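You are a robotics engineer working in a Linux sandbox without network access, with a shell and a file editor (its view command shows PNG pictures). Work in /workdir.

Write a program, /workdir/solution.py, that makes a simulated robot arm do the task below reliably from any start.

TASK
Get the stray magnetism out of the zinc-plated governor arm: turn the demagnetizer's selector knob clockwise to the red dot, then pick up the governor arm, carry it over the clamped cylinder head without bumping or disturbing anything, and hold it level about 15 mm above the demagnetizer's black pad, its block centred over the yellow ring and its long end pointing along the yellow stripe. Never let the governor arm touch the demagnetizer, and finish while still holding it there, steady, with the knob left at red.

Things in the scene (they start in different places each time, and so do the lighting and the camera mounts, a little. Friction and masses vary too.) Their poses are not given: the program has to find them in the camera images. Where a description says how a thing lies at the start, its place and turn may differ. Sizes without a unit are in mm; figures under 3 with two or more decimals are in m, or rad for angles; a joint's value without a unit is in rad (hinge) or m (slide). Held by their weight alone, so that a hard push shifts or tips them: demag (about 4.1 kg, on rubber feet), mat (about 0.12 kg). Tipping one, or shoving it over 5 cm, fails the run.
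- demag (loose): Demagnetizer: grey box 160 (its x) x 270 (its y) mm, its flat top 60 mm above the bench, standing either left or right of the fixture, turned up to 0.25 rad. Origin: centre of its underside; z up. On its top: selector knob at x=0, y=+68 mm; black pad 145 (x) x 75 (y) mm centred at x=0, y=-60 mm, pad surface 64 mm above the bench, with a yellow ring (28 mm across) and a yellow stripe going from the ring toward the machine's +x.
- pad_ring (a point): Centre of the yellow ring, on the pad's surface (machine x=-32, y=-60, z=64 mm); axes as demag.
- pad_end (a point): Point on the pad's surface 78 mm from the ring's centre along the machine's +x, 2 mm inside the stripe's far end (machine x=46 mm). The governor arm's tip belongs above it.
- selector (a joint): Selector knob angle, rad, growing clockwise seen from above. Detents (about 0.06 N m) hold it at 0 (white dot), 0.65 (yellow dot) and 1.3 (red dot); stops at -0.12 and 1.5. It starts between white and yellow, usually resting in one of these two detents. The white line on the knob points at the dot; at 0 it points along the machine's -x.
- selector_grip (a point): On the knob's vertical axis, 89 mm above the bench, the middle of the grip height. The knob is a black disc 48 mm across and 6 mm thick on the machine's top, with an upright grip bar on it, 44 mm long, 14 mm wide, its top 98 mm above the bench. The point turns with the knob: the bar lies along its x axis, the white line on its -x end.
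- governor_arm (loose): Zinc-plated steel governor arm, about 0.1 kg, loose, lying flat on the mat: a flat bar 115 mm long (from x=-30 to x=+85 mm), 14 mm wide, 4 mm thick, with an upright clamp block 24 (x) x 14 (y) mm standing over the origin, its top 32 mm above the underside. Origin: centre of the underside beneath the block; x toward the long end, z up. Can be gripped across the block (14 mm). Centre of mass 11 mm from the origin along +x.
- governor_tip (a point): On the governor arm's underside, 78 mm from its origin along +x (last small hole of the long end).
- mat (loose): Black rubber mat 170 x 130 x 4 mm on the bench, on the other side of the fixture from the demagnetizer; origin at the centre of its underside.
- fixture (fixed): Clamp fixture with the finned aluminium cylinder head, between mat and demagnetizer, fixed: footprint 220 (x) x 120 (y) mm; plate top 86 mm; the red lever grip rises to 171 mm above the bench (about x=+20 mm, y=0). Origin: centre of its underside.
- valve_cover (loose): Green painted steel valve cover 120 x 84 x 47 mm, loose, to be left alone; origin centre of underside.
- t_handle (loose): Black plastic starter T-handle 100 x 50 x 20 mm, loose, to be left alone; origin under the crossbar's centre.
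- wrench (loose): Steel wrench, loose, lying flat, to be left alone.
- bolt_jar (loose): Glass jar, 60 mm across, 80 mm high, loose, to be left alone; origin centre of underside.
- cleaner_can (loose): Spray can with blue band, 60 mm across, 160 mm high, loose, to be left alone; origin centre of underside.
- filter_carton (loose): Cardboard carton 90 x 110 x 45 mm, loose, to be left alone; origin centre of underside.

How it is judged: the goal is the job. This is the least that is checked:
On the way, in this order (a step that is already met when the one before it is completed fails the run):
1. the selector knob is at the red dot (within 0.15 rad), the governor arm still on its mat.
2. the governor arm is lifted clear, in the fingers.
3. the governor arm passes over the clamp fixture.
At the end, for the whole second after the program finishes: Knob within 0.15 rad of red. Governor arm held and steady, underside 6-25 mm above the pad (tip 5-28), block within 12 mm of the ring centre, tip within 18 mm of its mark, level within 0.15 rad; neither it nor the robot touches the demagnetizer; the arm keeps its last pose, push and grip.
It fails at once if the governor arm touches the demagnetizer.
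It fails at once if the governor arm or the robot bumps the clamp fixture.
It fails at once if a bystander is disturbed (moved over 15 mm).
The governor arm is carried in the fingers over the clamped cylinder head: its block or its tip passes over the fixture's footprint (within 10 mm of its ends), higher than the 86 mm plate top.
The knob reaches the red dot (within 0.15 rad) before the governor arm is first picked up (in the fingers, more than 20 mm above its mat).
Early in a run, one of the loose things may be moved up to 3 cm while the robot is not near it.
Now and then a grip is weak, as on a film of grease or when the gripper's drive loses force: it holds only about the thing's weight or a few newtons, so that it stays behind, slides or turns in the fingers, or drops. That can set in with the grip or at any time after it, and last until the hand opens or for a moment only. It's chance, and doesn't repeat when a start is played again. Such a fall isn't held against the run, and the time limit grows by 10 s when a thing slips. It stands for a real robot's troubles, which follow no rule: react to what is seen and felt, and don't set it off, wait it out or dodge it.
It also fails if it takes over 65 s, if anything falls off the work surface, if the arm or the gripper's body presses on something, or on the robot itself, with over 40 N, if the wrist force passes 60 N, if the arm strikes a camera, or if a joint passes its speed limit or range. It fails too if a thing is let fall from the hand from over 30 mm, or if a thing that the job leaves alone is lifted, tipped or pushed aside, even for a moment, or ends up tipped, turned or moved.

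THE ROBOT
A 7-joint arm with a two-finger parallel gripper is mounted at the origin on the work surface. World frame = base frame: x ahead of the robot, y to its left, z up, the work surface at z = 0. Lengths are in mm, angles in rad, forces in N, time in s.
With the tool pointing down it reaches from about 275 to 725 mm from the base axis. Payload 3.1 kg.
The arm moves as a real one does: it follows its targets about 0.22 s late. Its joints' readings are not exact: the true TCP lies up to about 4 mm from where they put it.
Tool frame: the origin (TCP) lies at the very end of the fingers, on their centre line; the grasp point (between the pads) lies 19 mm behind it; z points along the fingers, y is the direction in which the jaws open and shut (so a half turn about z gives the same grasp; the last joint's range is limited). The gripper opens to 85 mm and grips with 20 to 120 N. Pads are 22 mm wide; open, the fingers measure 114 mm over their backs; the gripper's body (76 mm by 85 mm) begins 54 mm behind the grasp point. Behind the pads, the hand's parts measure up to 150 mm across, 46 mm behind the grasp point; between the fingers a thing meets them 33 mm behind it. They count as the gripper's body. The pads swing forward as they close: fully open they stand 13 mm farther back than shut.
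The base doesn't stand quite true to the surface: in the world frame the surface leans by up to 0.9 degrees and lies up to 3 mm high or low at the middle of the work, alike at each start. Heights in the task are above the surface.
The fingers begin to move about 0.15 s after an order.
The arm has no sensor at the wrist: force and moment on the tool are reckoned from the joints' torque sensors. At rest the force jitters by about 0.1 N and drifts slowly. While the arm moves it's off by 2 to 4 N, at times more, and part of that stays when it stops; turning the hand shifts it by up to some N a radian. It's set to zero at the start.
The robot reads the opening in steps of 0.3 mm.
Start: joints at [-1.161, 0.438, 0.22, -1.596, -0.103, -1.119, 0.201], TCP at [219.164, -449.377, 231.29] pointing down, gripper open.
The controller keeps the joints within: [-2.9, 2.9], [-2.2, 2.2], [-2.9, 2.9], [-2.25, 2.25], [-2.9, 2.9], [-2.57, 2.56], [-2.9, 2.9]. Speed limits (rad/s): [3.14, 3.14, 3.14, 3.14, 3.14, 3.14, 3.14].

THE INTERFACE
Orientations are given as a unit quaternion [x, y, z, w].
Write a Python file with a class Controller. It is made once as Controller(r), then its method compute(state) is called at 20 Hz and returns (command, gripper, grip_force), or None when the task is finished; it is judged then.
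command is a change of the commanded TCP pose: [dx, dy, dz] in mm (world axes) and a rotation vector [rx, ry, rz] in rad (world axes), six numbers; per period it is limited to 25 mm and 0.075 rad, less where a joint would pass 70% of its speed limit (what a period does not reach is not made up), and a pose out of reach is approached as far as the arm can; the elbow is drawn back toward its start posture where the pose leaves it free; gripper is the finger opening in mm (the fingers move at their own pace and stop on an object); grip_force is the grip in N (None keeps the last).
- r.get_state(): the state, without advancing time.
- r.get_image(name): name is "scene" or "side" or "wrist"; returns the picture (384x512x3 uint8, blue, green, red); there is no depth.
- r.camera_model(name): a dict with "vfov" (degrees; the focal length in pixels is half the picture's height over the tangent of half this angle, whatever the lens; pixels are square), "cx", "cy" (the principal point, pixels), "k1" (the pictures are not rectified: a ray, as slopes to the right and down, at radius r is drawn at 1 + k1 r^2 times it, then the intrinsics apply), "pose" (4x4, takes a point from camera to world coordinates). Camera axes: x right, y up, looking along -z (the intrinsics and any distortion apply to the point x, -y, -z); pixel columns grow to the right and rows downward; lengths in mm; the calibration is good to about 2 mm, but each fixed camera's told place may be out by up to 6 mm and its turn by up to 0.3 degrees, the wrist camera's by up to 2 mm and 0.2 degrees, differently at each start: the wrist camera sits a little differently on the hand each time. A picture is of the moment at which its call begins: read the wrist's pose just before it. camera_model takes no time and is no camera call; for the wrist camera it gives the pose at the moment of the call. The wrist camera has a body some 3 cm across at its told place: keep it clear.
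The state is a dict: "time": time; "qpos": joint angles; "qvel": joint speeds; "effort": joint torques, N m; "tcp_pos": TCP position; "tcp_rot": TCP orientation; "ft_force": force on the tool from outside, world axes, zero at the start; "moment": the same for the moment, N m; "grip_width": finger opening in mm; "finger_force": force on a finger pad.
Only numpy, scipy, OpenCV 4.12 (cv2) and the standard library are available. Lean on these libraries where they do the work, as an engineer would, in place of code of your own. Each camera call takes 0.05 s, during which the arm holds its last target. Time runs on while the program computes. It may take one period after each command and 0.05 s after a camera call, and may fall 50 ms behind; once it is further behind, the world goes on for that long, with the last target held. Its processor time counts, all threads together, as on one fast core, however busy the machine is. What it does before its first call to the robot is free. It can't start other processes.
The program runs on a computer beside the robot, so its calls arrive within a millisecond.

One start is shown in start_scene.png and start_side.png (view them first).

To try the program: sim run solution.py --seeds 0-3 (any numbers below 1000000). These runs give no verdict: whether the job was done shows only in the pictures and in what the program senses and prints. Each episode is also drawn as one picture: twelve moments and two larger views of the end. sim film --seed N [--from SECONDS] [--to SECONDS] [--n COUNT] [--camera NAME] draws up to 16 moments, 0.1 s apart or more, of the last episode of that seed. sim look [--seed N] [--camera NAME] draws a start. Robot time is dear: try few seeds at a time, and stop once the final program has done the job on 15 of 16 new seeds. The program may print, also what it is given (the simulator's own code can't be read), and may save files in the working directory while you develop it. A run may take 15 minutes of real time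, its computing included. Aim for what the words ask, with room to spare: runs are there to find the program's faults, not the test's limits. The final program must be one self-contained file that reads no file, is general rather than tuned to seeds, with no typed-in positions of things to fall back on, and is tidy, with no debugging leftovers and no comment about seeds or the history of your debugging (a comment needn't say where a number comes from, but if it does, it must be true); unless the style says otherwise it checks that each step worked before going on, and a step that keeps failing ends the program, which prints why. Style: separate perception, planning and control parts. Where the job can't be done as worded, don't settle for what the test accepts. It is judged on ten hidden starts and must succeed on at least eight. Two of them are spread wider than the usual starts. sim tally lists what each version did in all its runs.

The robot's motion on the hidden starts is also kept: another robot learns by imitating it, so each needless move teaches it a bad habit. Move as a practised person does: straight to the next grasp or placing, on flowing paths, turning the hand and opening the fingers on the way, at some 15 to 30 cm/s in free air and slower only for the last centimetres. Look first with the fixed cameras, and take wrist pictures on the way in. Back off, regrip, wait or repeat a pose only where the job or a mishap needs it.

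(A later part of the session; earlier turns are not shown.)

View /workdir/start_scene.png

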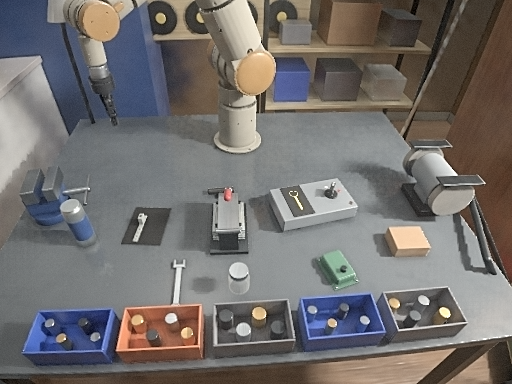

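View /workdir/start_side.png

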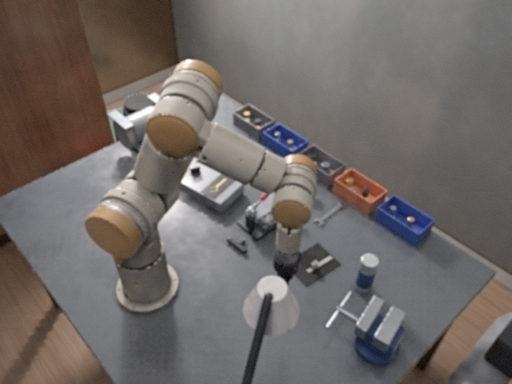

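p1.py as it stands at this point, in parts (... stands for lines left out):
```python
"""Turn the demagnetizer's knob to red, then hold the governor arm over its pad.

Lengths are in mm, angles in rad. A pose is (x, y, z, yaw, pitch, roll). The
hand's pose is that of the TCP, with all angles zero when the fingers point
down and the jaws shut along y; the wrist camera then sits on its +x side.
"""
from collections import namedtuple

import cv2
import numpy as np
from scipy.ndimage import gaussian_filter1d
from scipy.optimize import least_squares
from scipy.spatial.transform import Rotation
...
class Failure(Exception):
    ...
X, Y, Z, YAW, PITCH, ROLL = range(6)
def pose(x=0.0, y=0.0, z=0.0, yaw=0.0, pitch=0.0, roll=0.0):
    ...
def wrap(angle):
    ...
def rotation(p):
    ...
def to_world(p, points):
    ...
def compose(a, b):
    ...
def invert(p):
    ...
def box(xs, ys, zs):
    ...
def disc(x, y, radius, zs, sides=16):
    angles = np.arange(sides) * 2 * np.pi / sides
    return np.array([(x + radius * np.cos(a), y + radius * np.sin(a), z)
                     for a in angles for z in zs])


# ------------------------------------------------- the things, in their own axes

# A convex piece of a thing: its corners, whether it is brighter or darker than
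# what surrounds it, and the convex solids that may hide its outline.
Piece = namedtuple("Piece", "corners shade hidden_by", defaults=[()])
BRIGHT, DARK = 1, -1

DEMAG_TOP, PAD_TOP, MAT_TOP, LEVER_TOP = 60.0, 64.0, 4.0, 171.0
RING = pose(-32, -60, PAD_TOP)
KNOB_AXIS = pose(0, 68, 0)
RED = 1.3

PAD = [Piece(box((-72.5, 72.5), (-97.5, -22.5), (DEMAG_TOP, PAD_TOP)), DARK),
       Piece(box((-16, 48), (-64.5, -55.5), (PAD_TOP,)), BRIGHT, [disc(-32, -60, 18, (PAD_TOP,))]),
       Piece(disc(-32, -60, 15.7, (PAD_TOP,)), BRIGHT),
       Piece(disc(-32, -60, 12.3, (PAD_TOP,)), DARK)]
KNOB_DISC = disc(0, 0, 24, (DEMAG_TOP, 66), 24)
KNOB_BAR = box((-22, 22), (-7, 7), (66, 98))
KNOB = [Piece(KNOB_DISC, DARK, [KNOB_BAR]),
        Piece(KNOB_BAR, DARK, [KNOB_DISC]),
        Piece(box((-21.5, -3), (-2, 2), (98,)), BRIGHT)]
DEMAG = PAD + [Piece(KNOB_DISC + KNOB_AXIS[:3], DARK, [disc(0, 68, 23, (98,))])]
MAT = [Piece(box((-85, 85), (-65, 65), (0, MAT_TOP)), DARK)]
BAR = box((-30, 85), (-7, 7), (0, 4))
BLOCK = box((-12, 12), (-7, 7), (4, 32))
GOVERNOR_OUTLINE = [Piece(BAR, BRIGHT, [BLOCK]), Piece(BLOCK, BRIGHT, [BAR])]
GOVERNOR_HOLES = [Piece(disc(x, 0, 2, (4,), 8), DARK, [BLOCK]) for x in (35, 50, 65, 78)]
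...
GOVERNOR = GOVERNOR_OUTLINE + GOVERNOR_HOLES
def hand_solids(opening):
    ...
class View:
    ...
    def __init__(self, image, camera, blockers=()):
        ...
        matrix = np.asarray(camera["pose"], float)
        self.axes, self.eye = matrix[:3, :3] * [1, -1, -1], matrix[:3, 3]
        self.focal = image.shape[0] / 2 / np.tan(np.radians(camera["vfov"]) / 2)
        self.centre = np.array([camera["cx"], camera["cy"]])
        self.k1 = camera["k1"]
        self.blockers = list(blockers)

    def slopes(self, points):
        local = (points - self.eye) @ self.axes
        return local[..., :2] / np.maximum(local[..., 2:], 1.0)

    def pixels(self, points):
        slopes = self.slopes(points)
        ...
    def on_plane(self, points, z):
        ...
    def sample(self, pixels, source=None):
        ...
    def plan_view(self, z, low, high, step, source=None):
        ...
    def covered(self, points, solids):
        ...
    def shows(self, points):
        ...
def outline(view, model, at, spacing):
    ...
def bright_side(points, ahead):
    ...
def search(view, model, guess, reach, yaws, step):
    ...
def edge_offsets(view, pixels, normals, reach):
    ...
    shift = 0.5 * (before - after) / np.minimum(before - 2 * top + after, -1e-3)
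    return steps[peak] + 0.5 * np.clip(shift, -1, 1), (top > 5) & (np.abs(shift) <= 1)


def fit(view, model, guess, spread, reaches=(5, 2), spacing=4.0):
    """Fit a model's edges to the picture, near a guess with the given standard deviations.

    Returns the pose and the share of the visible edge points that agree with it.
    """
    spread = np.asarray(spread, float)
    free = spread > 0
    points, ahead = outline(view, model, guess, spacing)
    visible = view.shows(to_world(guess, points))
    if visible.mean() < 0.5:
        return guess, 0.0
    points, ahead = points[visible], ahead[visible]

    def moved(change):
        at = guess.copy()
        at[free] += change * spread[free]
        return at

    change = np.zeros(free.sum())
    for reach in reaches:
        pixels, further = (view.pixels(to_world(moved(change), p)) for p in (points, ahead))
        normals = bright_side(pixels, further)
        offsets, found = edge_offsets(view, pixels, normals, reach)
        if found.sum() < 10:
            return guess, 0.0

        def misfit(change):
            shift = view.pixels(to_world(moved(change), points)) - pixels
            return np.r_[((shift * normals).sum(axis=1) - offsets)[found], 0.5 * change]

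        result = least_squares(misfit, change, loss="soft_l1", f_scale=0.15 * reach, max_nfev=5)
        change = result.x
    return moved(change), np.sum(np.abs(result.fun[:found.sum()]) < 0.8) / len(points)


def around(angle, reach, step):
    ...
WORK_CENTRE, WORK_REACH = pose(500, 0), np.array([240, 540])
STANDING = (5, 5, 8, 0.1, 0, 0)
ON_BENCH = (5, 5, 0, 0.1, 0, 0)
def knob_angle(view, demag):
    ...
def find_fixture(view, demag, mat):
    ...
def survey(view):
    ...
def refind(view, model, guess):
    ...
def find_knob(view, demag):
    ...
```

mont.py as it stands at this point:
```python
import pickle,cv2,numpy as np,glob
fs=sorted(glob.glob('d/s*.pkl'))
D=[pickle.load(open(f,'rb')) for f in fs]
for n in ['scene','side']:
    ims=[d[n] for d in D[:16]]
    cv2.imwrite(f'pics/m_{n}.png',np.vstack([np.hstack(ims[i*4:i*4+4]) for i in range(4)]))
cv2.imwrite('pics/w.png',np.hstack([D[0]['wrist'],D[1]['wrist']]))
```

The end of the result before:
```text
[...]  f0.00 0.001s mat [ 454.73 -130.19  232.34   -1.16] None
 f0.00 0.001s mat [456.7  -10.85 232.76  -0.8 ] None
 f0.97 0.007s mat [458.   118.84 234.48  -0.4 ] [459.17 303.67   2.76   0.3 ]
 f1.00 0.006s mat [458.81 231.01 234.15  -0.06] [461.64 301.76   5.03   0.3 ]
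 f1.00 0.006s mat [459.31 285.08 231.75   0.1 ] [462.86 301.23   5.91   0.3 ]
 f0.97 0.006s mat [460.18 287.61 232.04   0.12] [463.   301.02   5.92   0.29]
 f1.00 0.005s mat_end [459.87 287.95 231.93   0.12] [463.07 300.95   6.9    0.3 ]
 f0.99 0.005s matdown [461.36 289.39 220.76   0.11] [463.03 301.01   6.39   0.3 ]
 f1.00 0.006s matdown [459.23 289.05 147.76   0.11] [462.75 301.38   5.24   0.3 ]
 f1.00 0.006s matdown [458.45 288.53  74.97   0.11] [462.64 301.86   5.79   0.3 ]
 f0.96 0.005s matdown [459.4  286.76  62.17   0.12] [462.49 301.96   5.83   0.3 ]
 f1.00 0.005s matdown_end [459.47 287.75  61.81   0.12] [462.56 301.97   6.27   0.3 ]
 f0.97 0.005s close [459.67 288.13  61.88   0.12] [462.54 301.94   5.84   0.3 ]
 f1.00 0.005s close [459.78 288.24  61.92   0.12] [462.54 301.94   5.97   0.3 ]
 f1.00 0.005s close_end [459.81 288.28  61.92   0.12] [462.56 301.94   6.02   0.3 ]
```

```bash
cd /workdir; cat > t2.py <<'E'
import p1,time,pickle,glob,numpy as np,cv2
from p1 import *
ims=[]
for fn in sorted(glob.glob('d/e0[01].pkl')):
    log,pics=pickle.load(open(fn,'rb'))
    de,m,g,fx=survey(View(pics[0][3],pics[0][2]))
    for tag,st,cm,im in pics[1:]:
        v=View(im,cm)
        if tag.startswith('knob'):
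            r=refind(v,DEMAG,de)
            if r is not None: de=r
            if tag in('knobdown_end','knobturn_end','knob_end'):
                k,a=fit(v,KNOB,compose(de,KNOB_AXIS)-pose(yaw=knob_angle(v,de)),(2,2,0,.1,0,0),(3,2),3.)
                c=v.pixels(k[:3]+[0,0,80]).astype(int)-50;K=6
                o=cv2.resize(im[c[1]:c[1]+100,c[0]:c[0]+100],None,fx=K,fy=K,interpolation=cv2.INTER_CUBIC)
                for p in v.pixels(to_world(k,outline(v,KNOB,k,3)[0])): cv2.circle(o,tuple(int(x) for x in (p-c+.5)*K),2,(0,255,0),-1)
                ims.append(o)
cv2.imwrite('pics/t.png',np.vstack([np.hstack(ims[:3]),np.hstack(ims[3:])]))
E
python3 t2.py
```

View /workdir/pics/t.png

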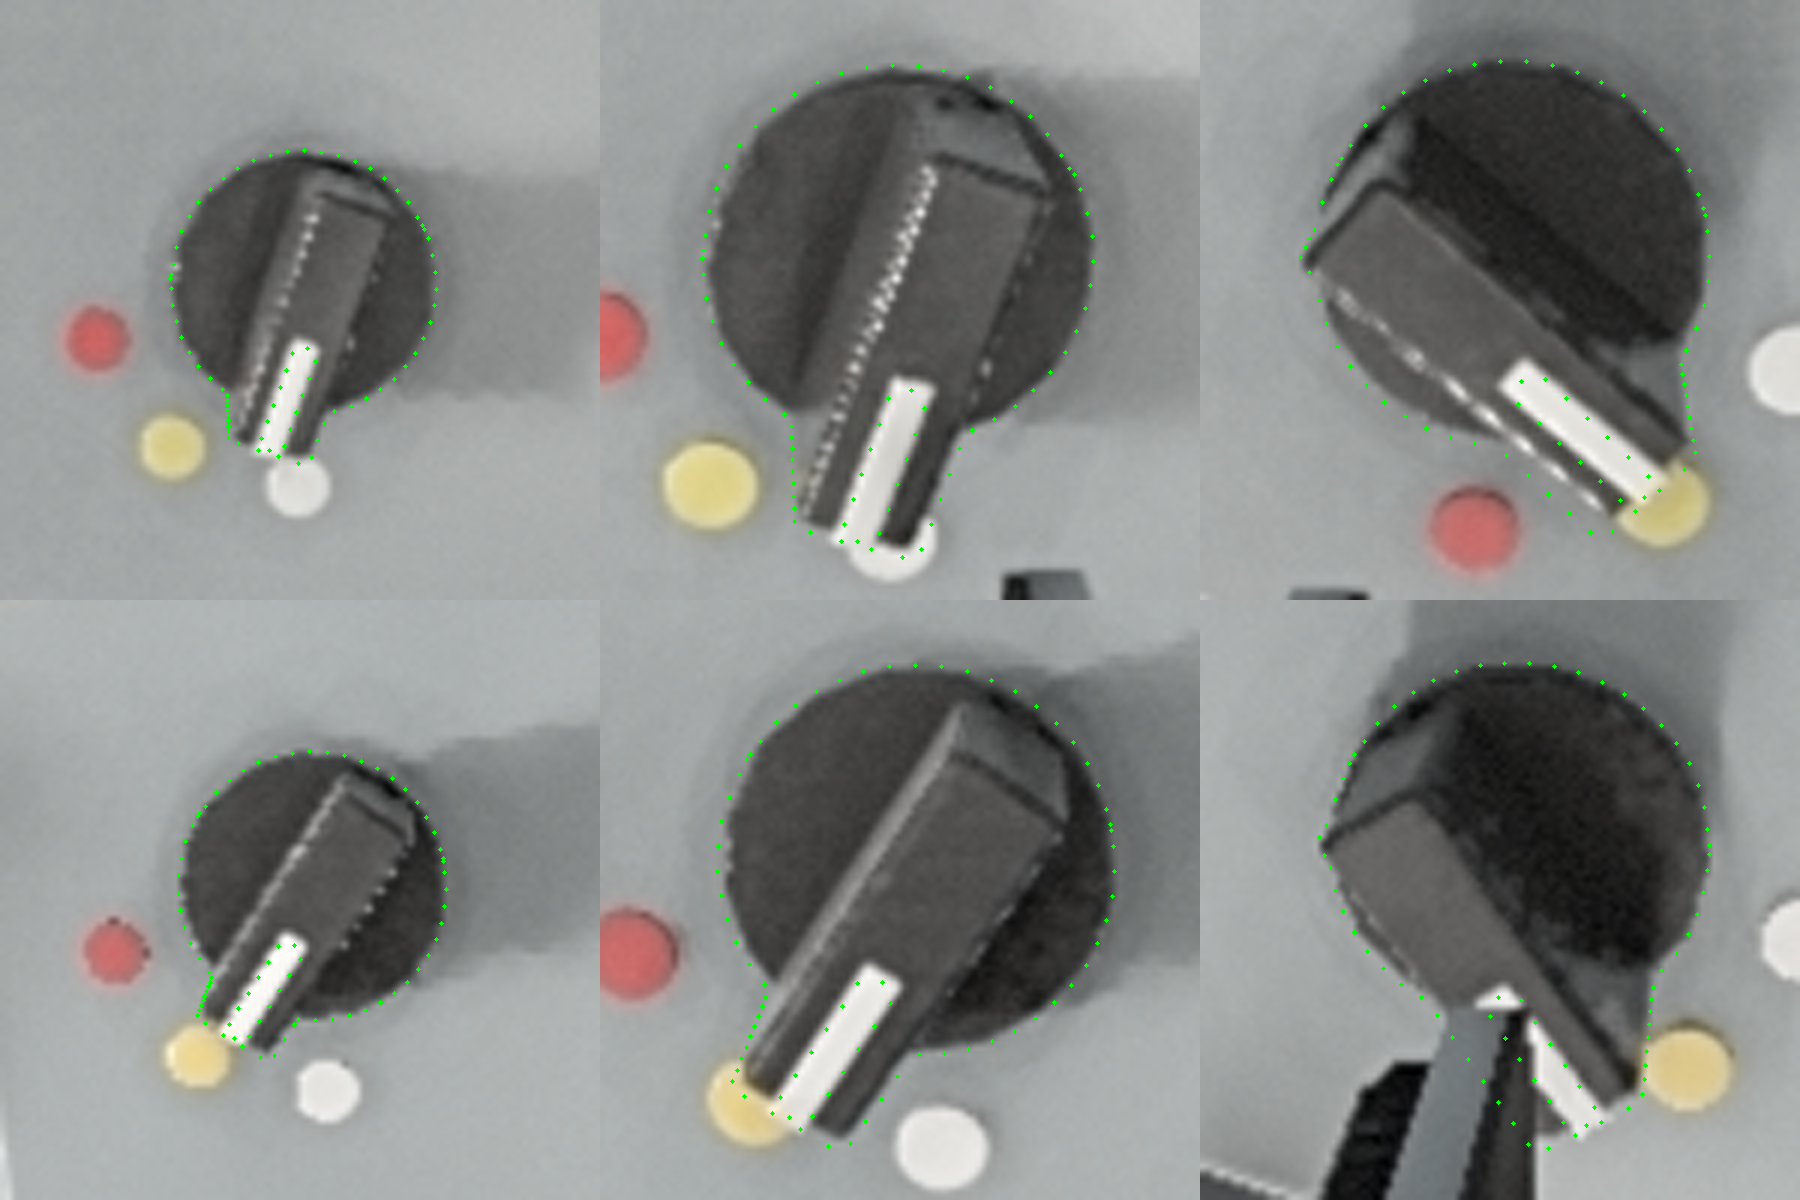

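```bash
cd /workdir; python3 - <<'E'
s=open('p1.py').read()
s=s.replace('''    Returns the pose and the share of the visible edge points that agree with it.
''','''    Glare pushes all edges a little toward their dark side; that shift is fitted too.
    Returns the pose and the share of the model's edge points that agree with it.
''').replace("share of the model's edge","share of the visible edge")
s=s.replace("at[free] += change * spread[free]","at[free] += change[1:] * spread[free]")
s=s.replace("change = np.zeros(free.sum())","change = np.zeros(1 + free.sum())")
s=s.replace("""            return np.r_[((shift * normals).sum(axis=1) - offsets)[found], 0.5 * change]
""","""            glare = 0.3 + 0.3 * change[0]
            return np.r_[((shift * normals).sum(axis=1) - glare - offsets)[found], 0.5 * change]
""")
s=s.replace("box((-21.5, -3), (-2, 2), (98,))","box((-21.5, -2), (-2, 2), (98,))")
open('p1.py','w').write(s)
E
python3 t1.py | tail -80 | awk 'NR%2==0'
cat > p2.py <<'E'


def find_held(view, guess):
    """Pose of the governor arm in the hand's axes, from its holes; None if it is not there."""
    held, agreement = fit(view, GOVERNOR_HOLES, guess, (3, 2, 4, 0.03, 0.1, 0), (3, 2, 1.5))
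    return held if agreement > 0.6 else None


# ------------------------------------------------------------------ planning

CRUISE, ACCELERATION, BRAKING, TURN_RATE = 260.0, 700.0, 170.0, 1.0
CROSSING_HEIGHT = LEVER_TOP + 40
KNOB_GRIP_HEIGHT = 77.0
GRASP = pose(3, 0, 6)
HOVER = 15.0


def ease(share):
    share = np.clip(share, 0, 1)
    return share * share * (3 - 2 * share)


class Move:
    """A timed path of the hand through rounded corners, whose goal can be steered on the way."""

    def __init__(self, start, corners, goal, speed=CRUISE):
        points = np.array([start[:3], *corners, goal[:3]])
        along = np.r_[0, np.cumsum(np.linalg.norm(np.diff(points, axis=0), axis=1) + 1e-3)]
        count = max(int(along[-1] / 2), 30)
        line = np.column_stack([np.interp(np.linspace(0, along[-1], count), along, p)
                                for p in points.T])
        padded = np.pad(line, ((40, 40), (0, 0)), "reflect", reflect_type="odd")
        line = gaussian_filter1d(padded, 10, axis=0)[40:-40]
        steps = np.linalg.norm(np.diff(line, axis=0), axis=1) + 1e-4
        done = np.r_[0, np.cumsum(steps)]
        left = done[-1] - done
        stopping = BRAKING * np.minimum(left, 20) + ACCELERATION * np.maximum(left - 20, 0)
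        pace = np.minimum(speed, np.sqrt(2 * np.minimum(ACCELERATION * done, stopping)))
        times = np.r_[0, np.cumsum(2 * steps / (pace[:-1] + pace[1:]))]

        # The hand turns between its straight departure and its straight arrival.
        first, last = (np.interp([min(25, done[-1] / 4), max(done[-1] - 50, done[-1] * 0.6)],
                                 done, times) if corners else (0, times[-1]))
        turn = goal[3:] - start[3:]
        share = ease((times - first) / (last - first))
        self.times = times * max(1, 1.5 * np.abs(turn).max() / TURN_RATE / (last - first))
        self.poses = np.c_[line, start[3:] + share[:, None] * turn]
        self.left = left
        self.clock = 0.0
        self.corrections = []
        self.goal = goal.copy()

    @property
    def remaining(self):
        return np.interp(self.clock, self.times, self.left)

    @property
    def finished(self):
        return self.clock >= max([self.times[-1]] + [t + span for t, span, _ in self.corrections])

    def steer(self, goal):
        """Blend over to a new goal, soon enough that the last stretch stays straight."""
        change = goal - self.goal
        least = max(0.3, np.linalg.norm(change[:3]) / 80, 1.5 * np.abs(change[3:]).max() / TURN_RATE)
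        spare = np.interp(-30, -self.left, self.times) - self.clock
        if 0 < spare < least and np.linalg.norm(change[:2]) > 5:
            ahead = np.clip(self.times - self.clock, 0, spare)
            self.times = self.times + ahead * (least / spare - 1)
        self.corrections.append((self.clock, max(least, min(spare, 0.8)), change))
        self.goal = goal.copy()

    def advance(self, seconds):
        self.clock += seconds
        base = np.array([np.interp(self.clock, self.times, p) for p in self.poses.T])
        return base + sum(change * ease((self.clock - t) / span)
                          for t, span, change in self.corrections)


def above(p, height):
    return p[:3] + [0, 0, height]


def plan_transit(start, goal, fixture, rise=0.0, over_head=False):
    """Lift off by `rise`, clear the fixture if it lies between, and come down on the goal."""
    corners = [above(start, rise)] if rise else []
    if (start[Y] - fixture[Y]) * (goal[Y] - fixture[Y]) < 0:
        for y in fixture[Y] + np.sign(goal[Y] - start[Y]) * np.array([-70, 70]):
            share = (y - start[Y]) / (goal[Y] - start[Y])
            if share > 0:
                x = start[X] + share * (goal[X] - start[X])
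                if over_head:
                    x = np.clip(x, fixture[X] - 60, fixture[X] + 60)
                corners.append([x, y, max(CROSSING_HEIGHT, 0 if rise else start[Z] - 10)])
    return Move(start, corners + [above(goal, 70)], goal)


def knob_grip(knob):
    return knob + pose(z=KNOB_GRIP_HEIGHT)


def hover_pose(demag, held):
    """The hand pose that puts the held governor arm level over the ring."""
    return compose(compose(demag, RING + pose(z=HOVER)), invert(held))


# ------------------------------------------------------------------- control

PERIOD = 0.05
START_TCP = (219.164, -449.377, 231.29)
FINGERS_DOWN = Rotation.from_euler("x", np.pi)
OPENING, KNOB_FORCE, CARRY_FORCE = 38.0, 25.0, 70.0
GRIPPED_WIDTH = (11.0, 17.0)


class Arm:
    """Keeps track of the commanded pose and turns moves into commands, one a period."""

    def __init__(self, robot):
        self.robot = robot
        self.state = robot.get_state()
        self.target = pose(*START_TCP, self.pose[YAW])
        self.opening, self.force = OPENING, KNOB_FORCE

    @property
    def pose(self):
        turn = Rotation.from_quat(self.state["tcp_rot"]) * FINGERS_DOWN
        return np.r_[self.state["tcp_pos"], turn.as_euler("ZYX")]

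    @property
    def time(self):
        return self.state["time"]

    @property
    def width(self):
        return self.state["grip_width"]

    @property
    def gripping(self):
        return GRIPPED_WIDTH[0] < self.width < GRIPPED_WIDTH[1]

    def look(self, name):
        self.state = self.robot.get_state()
        camera = self.robot.camera_model(name)
        blockers = [to_world(self.pose, s) for s in hand_solids(self.width) if name == "wrist"]
        return View(self.robot.get_image(name), camera, blockers)

    def command(self, wanted):
        """The step toward the wanted pose, kept within what one period can do."""
        step = wanted - self.target
        step /= max(1, np.linalg.norm(step[:3]) / 22, np.linalg.norm(step[3:]) / 0.07)
        turn = rotation(self.target + step) * rotation(self.target).inv()
        self.target = self.target + step
        return [*step[:3], *turn.as_rotvec()], self.opening, self.force

    def follow(self, move, watch=None):
        """Run a move, calling watch(move) each period; time spent on pictures is made up gently."""
        begun = self.time
        while not move.finished or np.abs(self.target - move.advance(0)).max() > 1e-3:
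            if watch:
                watch(move)
            behind = self.robot.get_state()["time"] - begun - move.clock
            begun += max(behind - 2 * PERIOD, 0)
            yield self.command(move.advance(PERIOD + np.clip(behind, 0, PERIOD / 3)))

    def wait(self, done, timeout):
        """Hold still until done() or the timeout; returns done()."""
        end = self.time + timeout
        while not done() and self.time < end:
            yield self.command(self.target)
        return done()

    def arrive(self, tolerance=2.5):
        def close():
            error = np.abs(self.pose - self.target)
            return np.linalg.norm(error[:3]) < tolerance and error[3:].max() < 0.02
        return (yield from self.wait(close, 0.6))

    def grip(self, force):
        self.opening, self.force = 0.0, force
        yield from self.wait(lambda: self.width < GRIPPED_WIDTH[1] and self.state["finger_force"] > force / 2, 0.9)
        return self.gripping

    def release(self):
        self.opening = OPENING
        yield from self.wait(lambda: self.width > GRIPPED_WIDTH[1], 0.8)


class Controller:
    def __init__(self, r):
        self.arm = Arm(r)
        self.steps = self.job()
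        self.last = -1

    def compute(self, state):
        self.arm.state = state
        try:
            return next(self.steps, None)
        except Failure as failure:
            print(f"Stopped: {failure}.")
            return None

    def due(self, gap):
        if self.arm.time - self.last >= gap:
            self.last = self.arm.time
            return True

    def job(self):
        arm = self.arm
        view = arm.look("scene")
        self.demag, self.mat, self.governor, self.fixture = survey(view)
        self.knob = compose(self.demag, KNOB_AXIS) - pose(yaw=knob_angle(view, self.demag))
        def w(move):
            if 25 < move.remaining < 260 and self.due(0.3):
                v = arm.look("wrist"); d = refind(v, DEMAG, self.demag)
                if d is not None:
                    self.demag = d; k = find_knob(v, d)
                    if k is not None:
                        self.knob = k; move.steer(knob_grip(k))
        yield from arm.follow(plan_transit(arm.target, knob_grip(self.knob), self.fixture), w)
        yield from arm.arrive()
        yield from arm.grip(KNOB_FORCE)
        g = arm.target.copy(); g[YAW] = self.demag[YAW] - RED
        yield from arm.follow(Move(arm.target, [], g))
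        yield from arm.arrive()
        yield from arm.release()
        def w(move):
            if 25 < arm.pose[Z] - g[Z] < 70 and move.clock < 1.2 and self.due(0.3):
                v = arm.look("wrist"); d = refind(v, DEMAG, self.demag)
                if d is not None:
                    k = find_knob(v, d); print('knob', None if k is None else d[YAW] - k[YAW])
            if 25 < move.remaining < 220 and self.due(0.3):
                v = arm.look("wrist"); d = refind(v, GOVERNOR, self.governor)
                if d is not None:
                    self.governor = d; move.steer(compose(d, GRASP))
        yield from arm.follow(plan_transit(arm.target, compose(self.governor, GRASP), self.fixture, 55), w)
        yield from arm.arrive()
        yield from arm.grip(CARRY_FORCE)
        self.held = invert(GRASP)
        def w(move):
            if self.due(0.3):
                v = arm.look("wrist")
                h = find_held(v.seen_from(arm.pose), self.held)
                print('%.2f' % arm.time, arm.pose[:3].round(), None if h is None else h.round(3), arm.width, round(arm.state['finger_force'], 1))
                if h is not None: self.held = h
                if move.remaining < 150:
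                    v.blockers += [to_world(compose(arm.pose, self.held), BAR * [1.03, 1.3, 1])]
                    d = refind(v, DEMAG, self.demag); print('   demag', None if d is None else (d - self.demag).round(2))
                    if d is not None: self.demag = d
                    if move.remaining > 15: move.steer(hover_pose(self.demag, self.held))
        mv = plan_transit(arm.target, hover_pose(self.demag, self.held), self.fixture, 70, True)
        yield from arm.follow(mv, w)
        yield from arm.arrive()
        self.last = 0; w(mv)
E
python3 - <<'E'
s=open('/workdir/p1.py').read()
s=s.replace("from collections","import copy\nfrom collections")
s=s.replace('''    def slopes(self, points):''','''    def seen_from(self, frame):
        """The same picture with its camera placed in the axes of `frame`, and no blockers."""
        view = copy.copy(self)
        back = rotation(frame).as_matrix().T
        view.axes, view.eye, view.blockers = back @ self.axes, back @ (self.eye - frame[:3]), []
        return view

    def slopes(self, points):''')
open('/workdir/p1.py','w').write(s)
E
cat > devtail.py <<'E'


import os, pickle
np.set_printoptions(precision=3, suppress=True, linewidth=170)
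_C = Controller
class _R:
    def __init__(s, r, f): s.r = r; s.f = f
    def get_state(s): return s.r.get_state()
    def camera_model(s, n): return s.r.camera_model(n)
    def get_image(s, n):
        st = s.r.get_state(); m = s.r.camera_model(n); im = s.r.get_image(n)
        pickle.dump(('pic', n, st, m, im), s.f); s.f.flush(); return im
class Controller(_C):
    def __init__(s, r):
        k = len(os.listdir('/workdir/logs'))
        while True:
            try: s.f = open('/workdir/logs/%03d.pkl' % k, 'xb'); break
            except FileExistsError: k += 1
        print('log', k)
        super().__init__(_R(r, s.f))
    def compute(s, st):
        c = super().compute(st)
        pickle.dump(('st', st, s.arm.target.copy(), c), s.f); s.f.flush()
        return c
E
cat > lg.py <<'E'
import pickle,numpy as np,cv2,sys
from scipy.spatial.transform import Rotation as R
np.set_printoptions(precision=1,suppress=True,linewidth=170)
def load(k):
    f=open('logs/%03d.pkl'%k,'rb');S=[];P=[]
    while True:
        try:x=pickle.load(f)
        except Exception:break
        (S if x[0]=='st' else P).append(x[1:])
    return S,P
def hand(st): return np.r_[st['tcp_pos'],(R.from_quat(st['tcp_rot'])*R.from_euler('x',np.pi)).as_euler('ZYX')]
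def table(k,a=0,b=99,n=2):
    for st,t,c in load(k)[0][::n]:
        if a<=st['time']<=b: print('%.2f'%st['time'],t[:3],'%.2f %.2f'%(t[3],t[4]),hand(st)[:3]-t[:3],'%.3f'%(hand(st)[3]-t[3]),'F',st['ft_force'],'w %.1f ff %.1f'%(st['grip_width'],st['finger_force']))
def sheet(k,a=0,b=99):
    ims=[]
    for n,st,m,im in load(k)[1]:
        if a<=st['time']<=b:
            im=im.copy();cv2.putText(im,'%.2f'%st['time'],(5,25),0,.8,(0,0,255),2);ims.append(im)
    ims=ims[:20];ims+=[ims[0]*0]*(-len(ims)%4)
    cv2.imwrite('pics/w.png',np.vstack([np.hstack(ims[i:i+4]) for i in range(0,len(ims),4)]))
E
mkdir -p logs; cat p1.py p2.py devtail.py > dev.py; sim run dev.py --seeds 0; python3 -c "
from lg import *
table(0);sheet(0,3.5)"
```

```text
 f0.81 f0.00 0.008s knob [ 220.3  -442.92  231.31   -1.09] [ 404.75 -202.4     5.4     0.12] None
 f0.90 f0.84 0.012s knob [ 287.28 -324.08  232.14   -0.62] [ 406.4  -202.87    3.35    0.12] (array([ 398.4 , -135.29]), array([0.15, 0.07]), np.float64(0.396))
 f0.96 f0.92 0.012s knob [ 366.89 -174.11  232.56   -0.02] [ 408.43 -204.55    3.44    0.12] (array([ 400.38, -136.98]), array([0.33, 0.08]), np.float64(0.356))
 f0.98 f0.81 0.012s knob [ 384.91 -141.74  232.09    0.12] [ 408.82 -204.96    3.6     0.12] (array([ 400.94, -137.38]), array([0.59, 0.11]), np.float64(0.304))
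 f0.98 f0.89 0.011s knobdown [ 387.16 -139.9   220.24    0.11] [ 411.87 -222.13    3.46    0.12] (array([ 403.87, -154.47]), array([0.41, 0.18]), np.float64(0.338))
 f0.89 f0.86 0.012s knobdown [ 385.05 -140.51  128.26    0.11] [ 412.21 -221.79    4.36    0.12] (array([ 404.23, -154.26]), array([0.49, 0.07]), np.float64(0.335))
 f0.90 f0.87 0.011s knobdown_end [ 384.42 -140.58  126.79    0.11] [ 412.16 -221.89    4.25    0.13] (array([ 404.08, -154.33]), array([0.42, 0.09]), np.float64(0.342))
 f0.81 f0.83 0.012s knobturn [ 386.65 -140.79  126.6    -0.51] [ 411.68 -222.08    4.06    0.12] (array([ 403.56, -154.44]), array([0.24, 0.15]), np.float64(0.346))
 f0.81 f0.81 0.012s knobturn [ 386.89 -139.03  126.05   -1.04] [ 411.79 -221.76    5.34    0.13] (array([ 403.41, -154.59]), array([ 0.16, -0.29]), np.float64(0.355))
 f0.79 s0.37 f0.78 f0.81 0.030s knobup [ 381.05 -139.71  138.35   -1.04] [ 411.78 -221.75    5.24    0.12] (array([ 403.36, -154.5 ]), array([ 0.05, -0.22]), np.float64(0.351))
 f0.90 f0.86 0.012s knobup [ 384.38 -140.46  230.29   -1.04] [ 411.43 -222.07    3.63    0.12] (array([ 403.24, -154.31]), array([0.03, 0.26]), np.float64(0.352))
 f0.90 f0.87 0.012s knobup_end [ 386.63 -140.9   232.83   -1.04] [ 411.44 -222.11    3.65    0.12] (array([ 403.22, -154.35]), array([0.01, 0.26]), np.float64(0.357))
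 f0.00 0.001s mat [384.88 -51.22 232.29  -0.84] None
 f0.95 0.006s mat [385.07 205.89 233.81  -0.24] [392.93 402.98   8.36   0.12]
 f1.00 0.006s mat [383.29 378.88 232.17   0.14] [395.7  404.11   7.57   0.12]
 f1.00 0.006s mat_end [384.11 382.54 231.94   0.15] [395.77 404.     7.45   0.12]
 f1.00 0.006s matdown [383.16 383.49 147.75   0.15] [395.49 404.23   6.81   0.12]
 f0.99 0.006s matdown [384.18 381.58  62.3    0.15] [395.4  404.21   7.38   0.12]
 f1.00 0.006s close [383.88 382.69  61.88   0.15] [395.47 404.21   7.83   0.12]
 f0.97 0.006s close_end [383.94 382.9   61.9    0.15] [395.5  404.18   7.92   0.12]
 f0.79 s0.64 f0.80 f0.00 0.026s knob [ 221.95 -444.46  231.53   -1.1 ] [ 449.95 -283.36    1.12   -0.22] None
 f0.15 s0.76 f0.89 f0.85 0.030s knob [ 315.01 -354.84  231.72   -0.77] [ 465.01 -274.98    2.25   -0.22] (array([ 479.49, -208.87]), array([-0.23, -0.28]), np.float64(0.703))
 f0.95 f0.95 0.012s knob [ 427.4  -242.81  232.11   -0.37] [ 466.41 -277.38    3.63   -0.22] (array([ 481.25, -210.87]), array([0.33, 0.07]), np.float64(0.668))
 f0.97 f0.92 0.012s knob [ 453.13 -217.31  232.     -0.27] [ 466.32 -278.09    3.93   -0.21] (array([ 481.42, -211.72]), array([ 0.59, -0.07]), np.float64(0.668))
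 f0.96 f0.89 0.012s knobdown [ 455.16 -216.97  220.52   -0.28] [ 466.29 -277.95    3.64   -0.21] (array([ 481.51, -211.56]), array([ 0.76, -0.06]), np.float64(0.652))
 f0.93 f0.74 0.012s knobdown [ 453.4  -216.8   128.38   -0.28] [ 466.73 -277.39    4.39   -0.21] (array([ 481.87, -211.15]), array([ 0.62, -0.19]), np.float64(0.652))
 f0.93 f0.75 0.011s knobdown_end [ 452.29 -216.65  126.6    -0.27] [ 466.72 -277.35    4.43   -0.21] (array([ 481.87, -211.18]), array([ 0.69, -0.28]), np.float64(0.656))
 f0.83 f0.82 0.012s knobturn [ 455.05 -217.08  126.54   -0.9 ] [ 465.87 -277.53    3.65   -0.22] (array([ 481.3 , -210.97]), array([0.53, 0.22]), np.float64(0.679))
 f0.78 s0.58 f0.76 f0.86 0.030s knobturn [ 455.7  -215.    125.56   -1.42] [ 466.09 -277.2     3.22   -0.22] (array([ 481.19, -210.27]), array([0.54, 0.51]), np.float64(0.687))
 f0.82 f0.81 0.012s knobup [ 449.76 -215.49  138.11   -1.43] [ 466.12 -277.12    3.51   -0.22] (array([ 481.07, -210.25]), array([0.37, 0.45]), np.float64(0.688))
 f0.90 f0.95 0.012s knobup [ 452.87 -216.64  230.31   -1.43] [ 465.73 -277.45    3.48   -0.22] (array([ 480.69, -211.07]), array([ 0.36, -0.04]), np.float64(0.69))
 f0.91 f0.96 0.011s knobup_end [ 454.56 -217.24  232.82   -1.43] [ 465.71 -277.5     3.59   -0.22] (array([ 480.75, -211.05]), array([0.43, 0.04]), np.float64(0.683))
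 f0.00 0.001s mat [ 454.73 -130.19  232.34   -1.16] None
 f0.93 0.006s mat [458.   118.84 234.48  -0.4 ] [458.52 305.92  -0.96   0.3 ]
 f1.00 0.006s mat [459.31 285.08 231.75   0.1 ] [462.73 301.24   5.07   0.3 ]
 f1.00 0.006s mat_end [459.87 287.95 231.93   0.12] [463.   300.97   6.35   0.3 ]
 f1.00 0.006s matdown [459.23 289.05 147.76   0.11] [462.73 301.38   5.11   0.3 ]
 f0.97 0.006s matdown [459.4  286.76  62.17   0.12] [462.55 301.96   6.11   0.3 ]
 f0.97 0.006s close [459.67 288.13  61.88   0.12] [462.6  301.94   6.12   0.3 ]
 f0.99 0.005s close_end [459.81 288.28  61.92   0.12] [462.57 301.94   6.06   0.3 ]
seed 0: ran (14.26 s, 0.21 s of it while the program computed)
  peaks (forces smoothed over 0.04 s; joint_speed as a share of its limit): {'wrist_N': 24.31, 'joint_speed': 0.24}
  printed:
    log 0
    knob 1.3251942491843551
    8.86 [399. 405.  14.] [-3.337 -0.879 -3.268  0.003  0.089 -0.   ] 12.47 69.3
    9.16 [397. 404.  15.] [-3.347 -0.986 -3.114  0.004  0.093 -0.   ] 12.47 69.3
    9.51 [400. 398.  76.] [-3.318 -0.922 -3.07   0.003  0.092 -0.   ] 12.47 69.3
    9.86 [402. 329. 125.] [-3.315 -1.051 -3.215  0.005  0.089 -0.   ] 12.47 69.3
    10.16 [405. 260. 160.] [-3.346 -0.89  -3.106  0.002  0.091 -0.   ] 12.47 69.3
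    10.51 [410. 176. 199.] [-3.274 -1.    -3.791  0.005  0.071 -0.   ] 12.47 69.3
    10.86 [411.  87. 214.] [-3.267 -0.89  -4.026  0.003  0.065 -0.   ] 12.47 69.3
    11.16 [410.  10. 213.] [-3.236 -0.841 -4.345  0.002  0.058 -0.   ] 12.47 69.3
    11.51 [403. -81. 199.] [-3.221 -1.067 -4.888  0.006  0.043 -0.   ] 12.47 69.3
    11.86 [ 398. -170.  182.] [-3.24  -0.947 -4.773  0.004  0.05  -0.   ] 12.47 69.3
       demag [  2.87 -17.05   0.26   0.     0.     0.  ]
    12.16 [ 395. -247.  161.] [-3.203 -0.844 -4.989  0.003  0.046 -0.   ] 12.47 69.3
       demag [-0.85  0.58  0.55 -0.    0.    0.  ]
    12.51 [ 394. -283.  113.] [-3.265 -0.79  -4.645  0.003  0.056 -0.   ] 12.47 69.3
       demag [ 0.08 -0.27  0.26  0.    0.    0.  ]
    12.91 [ 390. -283.   91.] [-3.298 -0.827 -4.311  0.003  0.062 -0.   ] 12.47 69.3
       demag None
seed 0 drawn, picture: /workdir/pics/film_20_0.png
1 run
0.00 [ 220.  -447.9  230.9] -1.12 0.00 [-1.7  1.4 -1.5] 0.000 F [0. 0. 0.] w 85.3 ff 0.0
0.36 [ 225.9 -437.5  228.1] -1.12 0.00 [-7.7 -9.   1.3] -0.000 F [-0.2 -0.8 -0. ] w 85.3 ff 0.0
0.46 [ 237.8 -416.4  222.4] -1.11 0.00 [-19.4 -29.9   7.5] -0.009 F [-1.7 -2.1 -0.1] w 79.8 ff 0.0
0.56 [ 252.2 -391.2  215.6] -1.07 0.00 [-29.  -49.7  13. ] -0.046 F [-1.7 -2.3 -0.4] w 66.4 ff 0.0
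0.66 [ 264.6 -369.2  209.7] -1.02 0.00 [-32.1 -55.5  14.5] -0.090 F [-1.2 -0.8  0.5] w 51.6 ff 0.0
0.76 [ 277.1 -347.1  203.7] -0.95 0.00 [-31.9 -56.5  15.2] -0.131 F [-1.4 -0.3 -1.7] w 38.3 ff 0.0
0.86 [ 289.6 -325.1  197.8] -0.87 0.00 [-32.9 -57.4  15.8] -0.172 F [-0.2 -1.6  0.1] w 38.0 ff 0.0
0.96 [ 302.1 -303.1  191.9] -0.78 0.00 [-33.7 -58.   16. ] -0.210 F [-1.2 -0.3 -1.3] w 38.0 ff 0.0
1.11 [ 318.9 -273.6  184.2] -0.65 0.00 [-31.  -53.7  14.8] -0.226 F [-1.4  0.9 -2.3] w 38.0 ff 0.0
1.21 [ 333.7 -247.6  177.8] -0.55 0.00 [-35.9 -61.7  16.3] -0.262 F [-2.2 -0.9 -0.4] w 38.0 ff 0.0
1.31 [ 348.6 -221.6  171.6] -0.45 0.00 [-37.7 -65.7  16.7] -0.268 F [-4.2 -0.1  0.1] w 38.0 ff 0.0
1.46 [ 365.8 -192.   164.5] -0.35 0.00 [-35.7 -61.1  15.4] -0.226 F [-1.8 -0.4 -0.5] w 38.0 ff 0.0
1.56 [ 378.7 -170.   159. ] -0.30 0.00 [-37.  -63.5  16. ] -0.202 F [-5.  -0.9 -0.8] w 38.0 ff 0.0
1.71 [ 394.8 -143.4  145.1] -0.26 0.00 [-30.8 -54.7  23.9] -0.129 F [-4.3 -0.1 -0.8] w 38.0 ff 0.0
1.81 [ 399.4 -136.9  120.3] -0.24 0.00 [-24.1 -42.5  44. ] -0.093 F [-4.3 -2.2 -0.2] w 38.0 ff 0.0
1.91 [ 399.8 -136.6  103.4] -0.24 0.00 [-11.  -24.1  50.2] -0.052 F [-3.  -0.4 -0.3] w 38.0 ff 0.0
2.06 [ 400.3 -137.    93.3] -0.24 0.00 [-2.2 -5.  34.9] -0.017 F [-4.5  0.3 -2.1] w 38.0 ff 0.0
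2.16 [ 400.4 -137.2   87.8] -0.24 0.00 [-0.2 -1.5 27.4] -0.011 F [-4.1  0.7 -2.5] w 38.0 ff 0.0
2.26 [ 400.4 -137.2   83.9] -0.24 0.00 [ 0.7 -0.3 20.4] -0.006 F [-6.   0.1 -0.8] w 38.0 ff 0.0
2.36 [ 400.4 -137.2   82.1] -0.24 0.00 [ 0.9 -0.2 13.4] -0.004 F [-5.  -0.5 -2.1] w 38.0 ff 0.0
2.46 [ 400.4 -137.2   81. ] -0.24 0.00 [ 0.3 -0.1  8. ] -0.003 F [-4.7 -0.2 -1.2] w 38.0 ff 0.0
2.56 [ 400.4 -137.2   81. ] -0.24 0.00 [-0.8 -0.   3.8] -0.003 F [-3.9 -0.8 -1. ] w 38.0 ff 0.0
2.66 [ 400.4 -137.2   81. ] -0.24 0.00 [-2.1 -0.3  1.4] 0.001 F [-3.4 -0.7 -0.9] w 38.0 ff 0.0
2.76 [ 400.4 -137.2   81. ] -0.24 0.00 [-1.9 -0.2  0.4] 0.001 F [-3.7 -0.9 -1.2] w 38.0 ff 0.0
2.86 [ 400.4 -137.2   81. ] -0.24 0.00 [-0.7 -0.2  0.3] 0.000 F [-4.3 -1.1 -0.9] w 38.0 ff 0.0
2.96 [ 400.4 -137.2   81. ] -0.24 0.00 [-0.4 -0.1  0.2] -0.000 F [-3.9 -1.  -0.9] w 24.7 ff 0.0
3.06 [ 400.4 -137.2   81. ] -0.24 0.00 [0.1 0.8 0.3] 0.008 F [-4.5  1.8  2.6] w 13.3 ff 27.2
3.16 [ 400.4 -137.2   81. ] -0.27 0.00 [0.1 0.7 0.2] 0.030 F [-4.2  2.9  4.2] w 13.3 ff 27.5
3.26 [ 400.4 -137.2   81. ] -0.31 0.00 [0.1 0.7 0.2] 0.072 F [-4.5  4.2  7.2] w 13.3 ff 27.8
3.36 [ 400.4 -137.2   81. ] -0.38 0.00 [0.1 0.7 0.2] 0.121 F [-6.5  4.4  9.5] w 13.3 ff 28.1
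3.46 [ 400.4 -137.2   81. ] -0.46 0.00 [0.2 0.7 0.2] 0.165 F [-8.8  6.3 12.7] w 13.3 ff 28.5
3.56 [ 400.4 -137.2   81. ] -0.55 0.00 [0.2 0.7 0.2] 0.201 F [-11.    7.5  15.4] w 13.3 ff 28.9
3.66 [ 400.4 -137.2   81. ] -0.65 0.00 [0.2 0.7 0.2] 0.228 F [-10.2   6.8  15.5] w 13.3 ff 29.0
3.76 [ 400.4 -137.2   81. ] -0.75 0.00 [0.2 0.7 0.2] 0.246 F [-10.2   8.1  16.3] w 13.3 ff 29.2
3.86 [ 400.4 -137.2   81. ] -0.85 0.00 [0.3 0.8 0.2] 0.253 F [-10.2   6.6  18.7] w 13.3 ff 29.4
3.96 [ 400.4 -137.2   81. ] -0.94 0.00 [0.4 0.8 0.2] 0.250 F [-10.5   8.2  19.5] w 13.3 ff 29.6
4.06 [ 400.4 -137.2   81. ] -1.02 0.00 [0.4 0.8 0.2] 0.236 F [-9.6 10.1 20.1] w 13.3 ff 29.7
4.16 [ 400.4 -137.2   81. ] -1.09 0.00 [0.4 0.9 0.2] 0.210 F [-8.2  9.5 20.7] w 13.3 ff 29.7
4.26 [ 400.4 -137.2   81. ] -1.13 0.00 [0.4 0.8 0.2] 0.163 F [-6.2  8.  20.8] w 13.3 ff 29.7
4.36 [ 400.4 -137.2   81. ] -1.16 0.00 [0.5 0.9 0.3] 0.122 F [-8.2  8.  19. ] w 13.3 ff 29.8
4.46 [ 400.4 -137.2   81. ] -1.17 0.00 [0.5 0.9 0.3] 0.087 F [-7.4  7.9 20.3] w 13.3 ff 29.8
4.56 [ 400.4 -137.2   81. ] -1.17 0.00 [0.5 0.9 0.3] 0.048 F [-7.3  7.8 21.1] w 13.3 ff 29.8
4.66 [ 400.4 -137.2   81. ] -1.17 0.00 [0.5 0.9 0.3] 0.024 F [-8.2  7.7 21.1] w 13.3 ff 29.8
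4.76 [ 400.4 -137.2   81. ] -1.17 0.00 [0.5 0.9 0.3] 0.012 F [-7.7  7.9 20.8] w 13.3 ff 29.8
4.86 [ 400.4 -137.2   81. ] -1.17 0.00 [0.5 0.9 0.3] 0.006 F [-7.9  7.8 20.9] w 13.3 ff 29.8
4.96 [ 400.4 -137.2   84.5] -1.17 0.00 [ 0.8  0.4 -3.6] 0.001 F [-2.7  0.6 -1.8] w 26.7 ff 0.0
5.06 [ 400.4 -137.1   95. ] -1.17 0.00 [  1.7   1.1 -14.3] 0.002 F [-1.7  0.2 -1.5] w 38.0 ff 0.0
5.16 [ 400.4 -136.1  112.4] -1.17 0.00 [  0.3   0.8 -30.7] 0.002 F [-2.1 -0.3 -2.1] w 38.0 ff 0.0
5.26 [ 400.2 -128.   134.9] -1.16 0.00 [ -2.3  -7.4 -45.6] -0.010 F [-1.3 -1.  -1.5] w 38.0 ff 0.0
5.36 [ 399.8 -107.9  151.2] -1.14 0.00 [ -1.9 -27.1 -47.2] -0.033 F [-0.9  0.7 -1.8] w 38.0 ff 0.0
5.51 [399.1 -77.6 167.9] -1.10 0.00 [ -0.5 -49.1 -36.6] -0.072 F [-0.5 -0.6 -1.9] w 38.0 ff 0.0
5.61 [398.6 -50.8 182.2] -1.05 0.00 [  0.1 -63.  -37.2] -0.110 F [-2.5 -0.9 -1.8] w 38.0 ff 0.0
5.71 [398.1 -27.8 194.3] -0.99 0.00 [  3.1 -65.  -34.3] -0.131 F [ 0.8 -1.8 -1.6] w 38.0 ff 0.0
5.81 [397.5  -4.1 204.8] -0.93 0.00 [  4.4 -64.1 -30.3] -0.147 F [-1.8  1.8 -2. ] w 38.0 ff 0.0
5.91 [397.   21.3 210. ] -0.87 0.00 [  4.3 -65.6 -22.6] -0.162 F [-1.3 -1.1 -0.3] w 38.0 ff 0.0
6.01 [396.4  47.3 211. ] -0.79 0.00 [  4.1 -67.8 -12.6] -0.177 F [-1.4  1.2 -1.9] w 38.0 ff 0.0
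6.11 [395.9  73.3 211. ] -0.72 0.00 [  4.7 -69.   -5.1] -0.189 F [-2.2  0.9 -1.5] w 38.0 ff 0.0
6.21 [395.3  99.3 211. ] -0.64 0.00 [  5.3 -69.5  -1.1] -0.199 F [-0.8 -1.7 -0.8] w 38.0 ff 0.0
6.31 [394.7 125.2 210.1] -0.57 0.00 [  4.9 -69.8   1.2] -0.206 F [-2.7  0.9 -0.2] w 38.0 ff 0.0
6.41 [394.2 150.7 205.1] -0.49 0.00 [  3.5 -69.9   5.9] -0.212 F [-2.5 -1.1 -0.4] w 38.0 ff 0.0
6.51 [393.7 174.8 195.4] -0.41 0.00 [  2.4 -68.8  15.9] -0.214 F [-4.3 -0.7 -0.4] w 38.0 ff 0.0
6.61 [393.2 198.2 184.1] -0.33 0.00 [  2.3 -67.3  25.3] -0.212 F [-3.5 -0.2 -0.3] w 38.0 ff 0.0
6.71 [392.7 221.6 172.7] -0.26 0.00 [  2.1 -66.6  29.6] -0.209 F [-2.4  0.9 -0.6] w 38.0 ff 0.0
6.81 [392.1 244.9 161.4] -0.19 0.00 [  2.1 -66.4  31.4] -0.202 F [-5.4 -0.4 -1. ] w 38.0 ff 0.0
6.91 [391.6 268.3 150. ] -0.12 0.00 [  2.3 -66.4  32.1] -0.193 F [-4.7 -0.3  1.3] w 38.0 ff 0.0
7.01 [391.2 295.4 136.8] -0.05 0.00 [  2.5 -70.2  34.2] -0.190 F [-4.8 -1.9 -2.1] w 38.0 ff 0.0
7.16 [391.8 325.2 122.3] 0.01 0.00 [  1.1 -67.1  32.7] -0.165 F [-5.  -1.2  0.5] w 38.0 ff 0.0
7.26 [392.6 347.  111.6] 0.06 0.00 [  0.9 -68.9  33.7] -0.153 F [-4.4 -2.  -1.4] w 38.0 ff 0.0
7.36 [393.9 372.1  99.1] 0.09 0.00 [  0.2 -69.   34.3] -0.131 F [-5.6 -1.5 -0.6] w 38.0 ff 0.0
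7.51 [395.7 397.6  79.1] 0.12 0.00 [ -1.2 -61.1  37.6] -0.086 F [-4.8 -0.3 -0.5] w 38.0 ff 0.0
7.61 [396.8 403.5  57.1] 0.12 0.00 [  0.5 -46.4  49.9] -0.058 F [-5.  -1.9 -0.2] w 38.0 ff 0.0
7.71 [397.3 404.1  38.6] 0.12 0.00 [  1.1 -26.   52.9] -0.031 F [-5.1 -0.3 -0.8] w 38.0 ff 0.0
7.86 [398.1 404.3  27.3] 0.12 0.00 [-2.  -8.8 35.8] -0.010 F [-4.7 -1.6  0.2] w 38.0 ff 0.0
7.96 [398.4 404.4  21.3] 0.12 0.00 [-1.1 -5.5 27.9] -0.007 F [-6.3 -2.3 -0.4] w 38.0 ff 0.0
8.06 [398.4 404.4  17. ] 0.12 0.00 [-0.  -3.6 19.9] -0.006 F [-4.1 -1.1 -0.1] w 38.0 ff 0.0
8.16 [398.4 404.4  14.8] 0.12 0.00 [ 0.1 -2.2 12.9] -0.004 F [-4.7 -1.4 -0.5] w 38.0 ff 0.0
8.26 [398.4 404.4  13.5] 0.12 0.00 [ 0.  -1.   8.1] -0.003 F [-6.  -2.1  0.3] w 38.0 ff 0.0
8.36 [398.4 404.4  13.5] 0.12 0.00 [ 0.5 -0.6  4.4] -0.002 F [-6.2 -2.8  1.1] w 38.0 ff 0.0
8.46 [398.4 404.4  13.5] 0.12 0.00 [ 1.2 -0.3  2.4] 0.001 F [-6.2 -2.3  1.1] w 38.0 ff 0.0
8.56 [398.4 404.4  13.5] 0.12 0.00 [ 0.6 -0.1  1.2] 0.000 F [-6.  -1.7  1. ] w 38.0 ff 0.0
8.66 [398.4 404.4  13.5] 0.12 0.00 [0.5 0.  0.7] -0.000 F [-6.1 -2.2  0.8] w 38.0 ff 0.0
8.76 [398.4 404.4  13.5] 0.12 0.00 [0.3 0.1 0.4] -0.000 F [-5.7 -2.   0.5] w 24.7 ff 0.0
8.86 [398.4 404.4  15.2] 0.12 0.00 [ 0.5  0.5 -1.1] -0.000 F [-5.5 -1.4  0.6] w 12.5 ff 69.3
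9.01 [398.4 404.3  27.5] 0.12 0.00 [  0.5   0.5 -13.5] -0.000 F [-5.6 -1.7  2.3] w 12.5 ff 69.8
9.11 [398.4 404.2  45. ] 0.12 0.00 [ -0.1   0.7 -30.9] -0.001 F [-5.  -2.5  0.1] w 12.5 ff 69.5
9.26 [398.6 398.3  77. ] 0.12 0.00 [ -1.8   3.4 -51.4] -0.002 F [-6.3 -2.4 -0.7] w 12.5 ff 69.3
9.36 [399.3 375.9  96.8] 0.12 0.00 [ -1.6  27.  -55.5] 0.001 F [-2.7 -0.5 -4.2] w 12.5 ff 69.3
9.46 [400.1 352.8 108.6] 0.12 0.00 [ -2.7  49.9 -44.9] 0.006 F [-6.5 -0.5 -2.3] w 12.5 ff 69.3
9.61 [401.1 321.6 123.8] 0.12 0.00 [ -1.1  61.1 -29.7] 0.007 F [-6.8 -2.6 -1.3] w 12.5 ff 69.3
9.71 [402.  294.4 137.1] 0.12 0.00 [ -1.7  70.9 -31.2] 0.009 F [-6.3 -1.9 -3.2] w 12.5 ff 69.3
9.81 [402.8 271.  148.5] 0.12 0.00 [ -1.7  71.2 -30. ] 0.010 F [-4.7 -1.7 -0.9] w 12.5 ff 69.3
9.96 [403.8 239.9 163.7] 0.12 0.00 [  0.1  64.2 -25.6] 0.006 F [-6.3 -4.6 -1. ] w 12.5 ff 69.3
10.06 [404.7 212.6 177. ] 0.12 0.00 [ -0.3  72.  -29. ] 0.008 F [-5.6  1.1 -2.3] w 12.5 ff 69.3
10.16 [405.6 185.4 190.3] 0.12 0.00 [ -0.4  75.1 -30.7] 0.010 F [-4.9 -0.6 -1.8] w 12.5 ff 69.3
10.31 [406.5 153.7 204.2] 0.12 0.00 [  1.2  70.2 -26.5] 0.005 F [-4.8 -2.4 -0.9] w 12.5 ff 69.3
10.41 [406.9 128.3 209.8] 0.12 0.00 [  1.   74.5 -22. ] 0.010 F [-5.5  0.6 -2.4] w 12.5 ff 69.3
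10.51 [407.  98. 211.] 0.12 0.00 [  2.6  78.1 -11.6] 0.009 F [-6.3 -0.3 -1.3] w 12.5 ff 69.3
10.66 [407.   63.4 211. ] 0.12 0.00 [ 4.1 75.3 -0.8] 0.005 F [-4.1 -3.  -1.3] w 12.5 ff 69.3
10.76 [407.   37.4 210.9] 0.12 0.00 [ 4.4 78.7  1.7] 0.011 F [-7.1  0.  -0.7] w 12.5 ff 69.3
10.86 [406.6   7.1 209.8] 0.12 0.00 [ 4.4 79.6  3.8] 0.009 F [-6.1 -0.3 -1.1] w 12.5 ff 69.3
11.01 [404.8 -27.2 205.1] 0.12 0.00 [ 4.9 74.2  8.8] 0.005 F [-5.1 -1.7 -3.3] w 12.5 ff 69.3
11.11 [403.  -52.7 200.3] 0.12 0.00 [ 7.  76.8 13.2] 0.010 F [-6.5 -1.4 -3.3] w 12.5 ff 69.3
11.26 [400.5 -86.7 193.8] 0.12 0.00 [ 9.2 68.2 17.6] 0.006 F [-6.9 -3.1 -1.8] w 12.5 ff 69.3
11.36 [ 398.3 -116.4  188.1] 0.12 0.00 [10.  75.8 19.7] 0.009 F [-6.6  0.4 -2.1] w 12.5 ff 69.3
11.46 [ 396.5 -141.8  183.2] 0.12 0.00 [ 8.9 74.9 19. ] 0.010 F [-4.2 -1.4 -2.5] w 12.5 ff 69.3
11.61 [ 394.  -175.8  176.7] 0.12 0.00 [ 6.6 67.4 16.7] 0.006 F [-6.2 -1.8 -1.1] w 12.5 ff 69.3
11.71 [ 391.9 -205.5  171. ] 0.12 0.00 [ 7.7 75.6 18.4] 0.009 F [-3.6 -0.1 -1.7] w 12.5 ff 69.3
11.81 [ 390.  -230.9  165.8] 0.13 0.00 [ 8.4 75.2 18.7] 0.010 F [-4.7 -0.7 -2.6] w 12.5 ff 69.3
11.96 [ 389.  -267.8  150.9] 0.12 -0.02 [ 5.7 70.6 25.5] 0.001 F [-3.8 -1.9 -2.9] w 12.5 ff 69.3
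12.06 [ 389.9 -282.4  126.2] 0.12 -0.05 [ 3.5 62.8 45.5] 0.005 F [-5.5  0.7 -1.8] w 12.5 ff 69.3
12.16 [ 390.  -284.   110.2] 0.12 -0.05 [ 4.8 37.1 50.6] 0.007 F [-4.8 -1.9 -0.8] w 12.5 ff 69.3
12.31 [ 389.3 -283.7  100.6] 0.12 -0.05 [ 3.1  9.8 35.6] 0.002 F [-6.8 -0.7 -2.3] w 12.5 ff 69.3
12.41 [ 389.  -283.6   95.3] 0.12 -0.05 [ 5.3  2.5 29.4] 0.003 F [-6.5 -2.  -2.2] w 12.5 ff 69.3
12.51 [ 389.  -283.6   91. ] 0.12 -0.05 [ 4.8  1.1 22.4] 0.002 F [-3.4 -1.4 -1.1] w 12.5 ff 69.3
12.66 [ 389.  -283.6   89.2] 0.12 -0.05 [ 2.4  1.9 10.8] -0.000 F [-4.6 -1.1 -2. ] w 12.5 ff 69.3
12.76 [ 389.  -283.6   88.9] 0.12 -0.05 [1.7 0.9 6.4] 0.001 F [-4.8 -0.4 -1.2] w 12.5 ff 69.3
12.86 [ 389.  -283.6   88.9] 0.12 -0.05 [1.  0.5 3.2] 0.001 F [-4.1 -1.1 -1.3] w 12.5 ff 69.3
```

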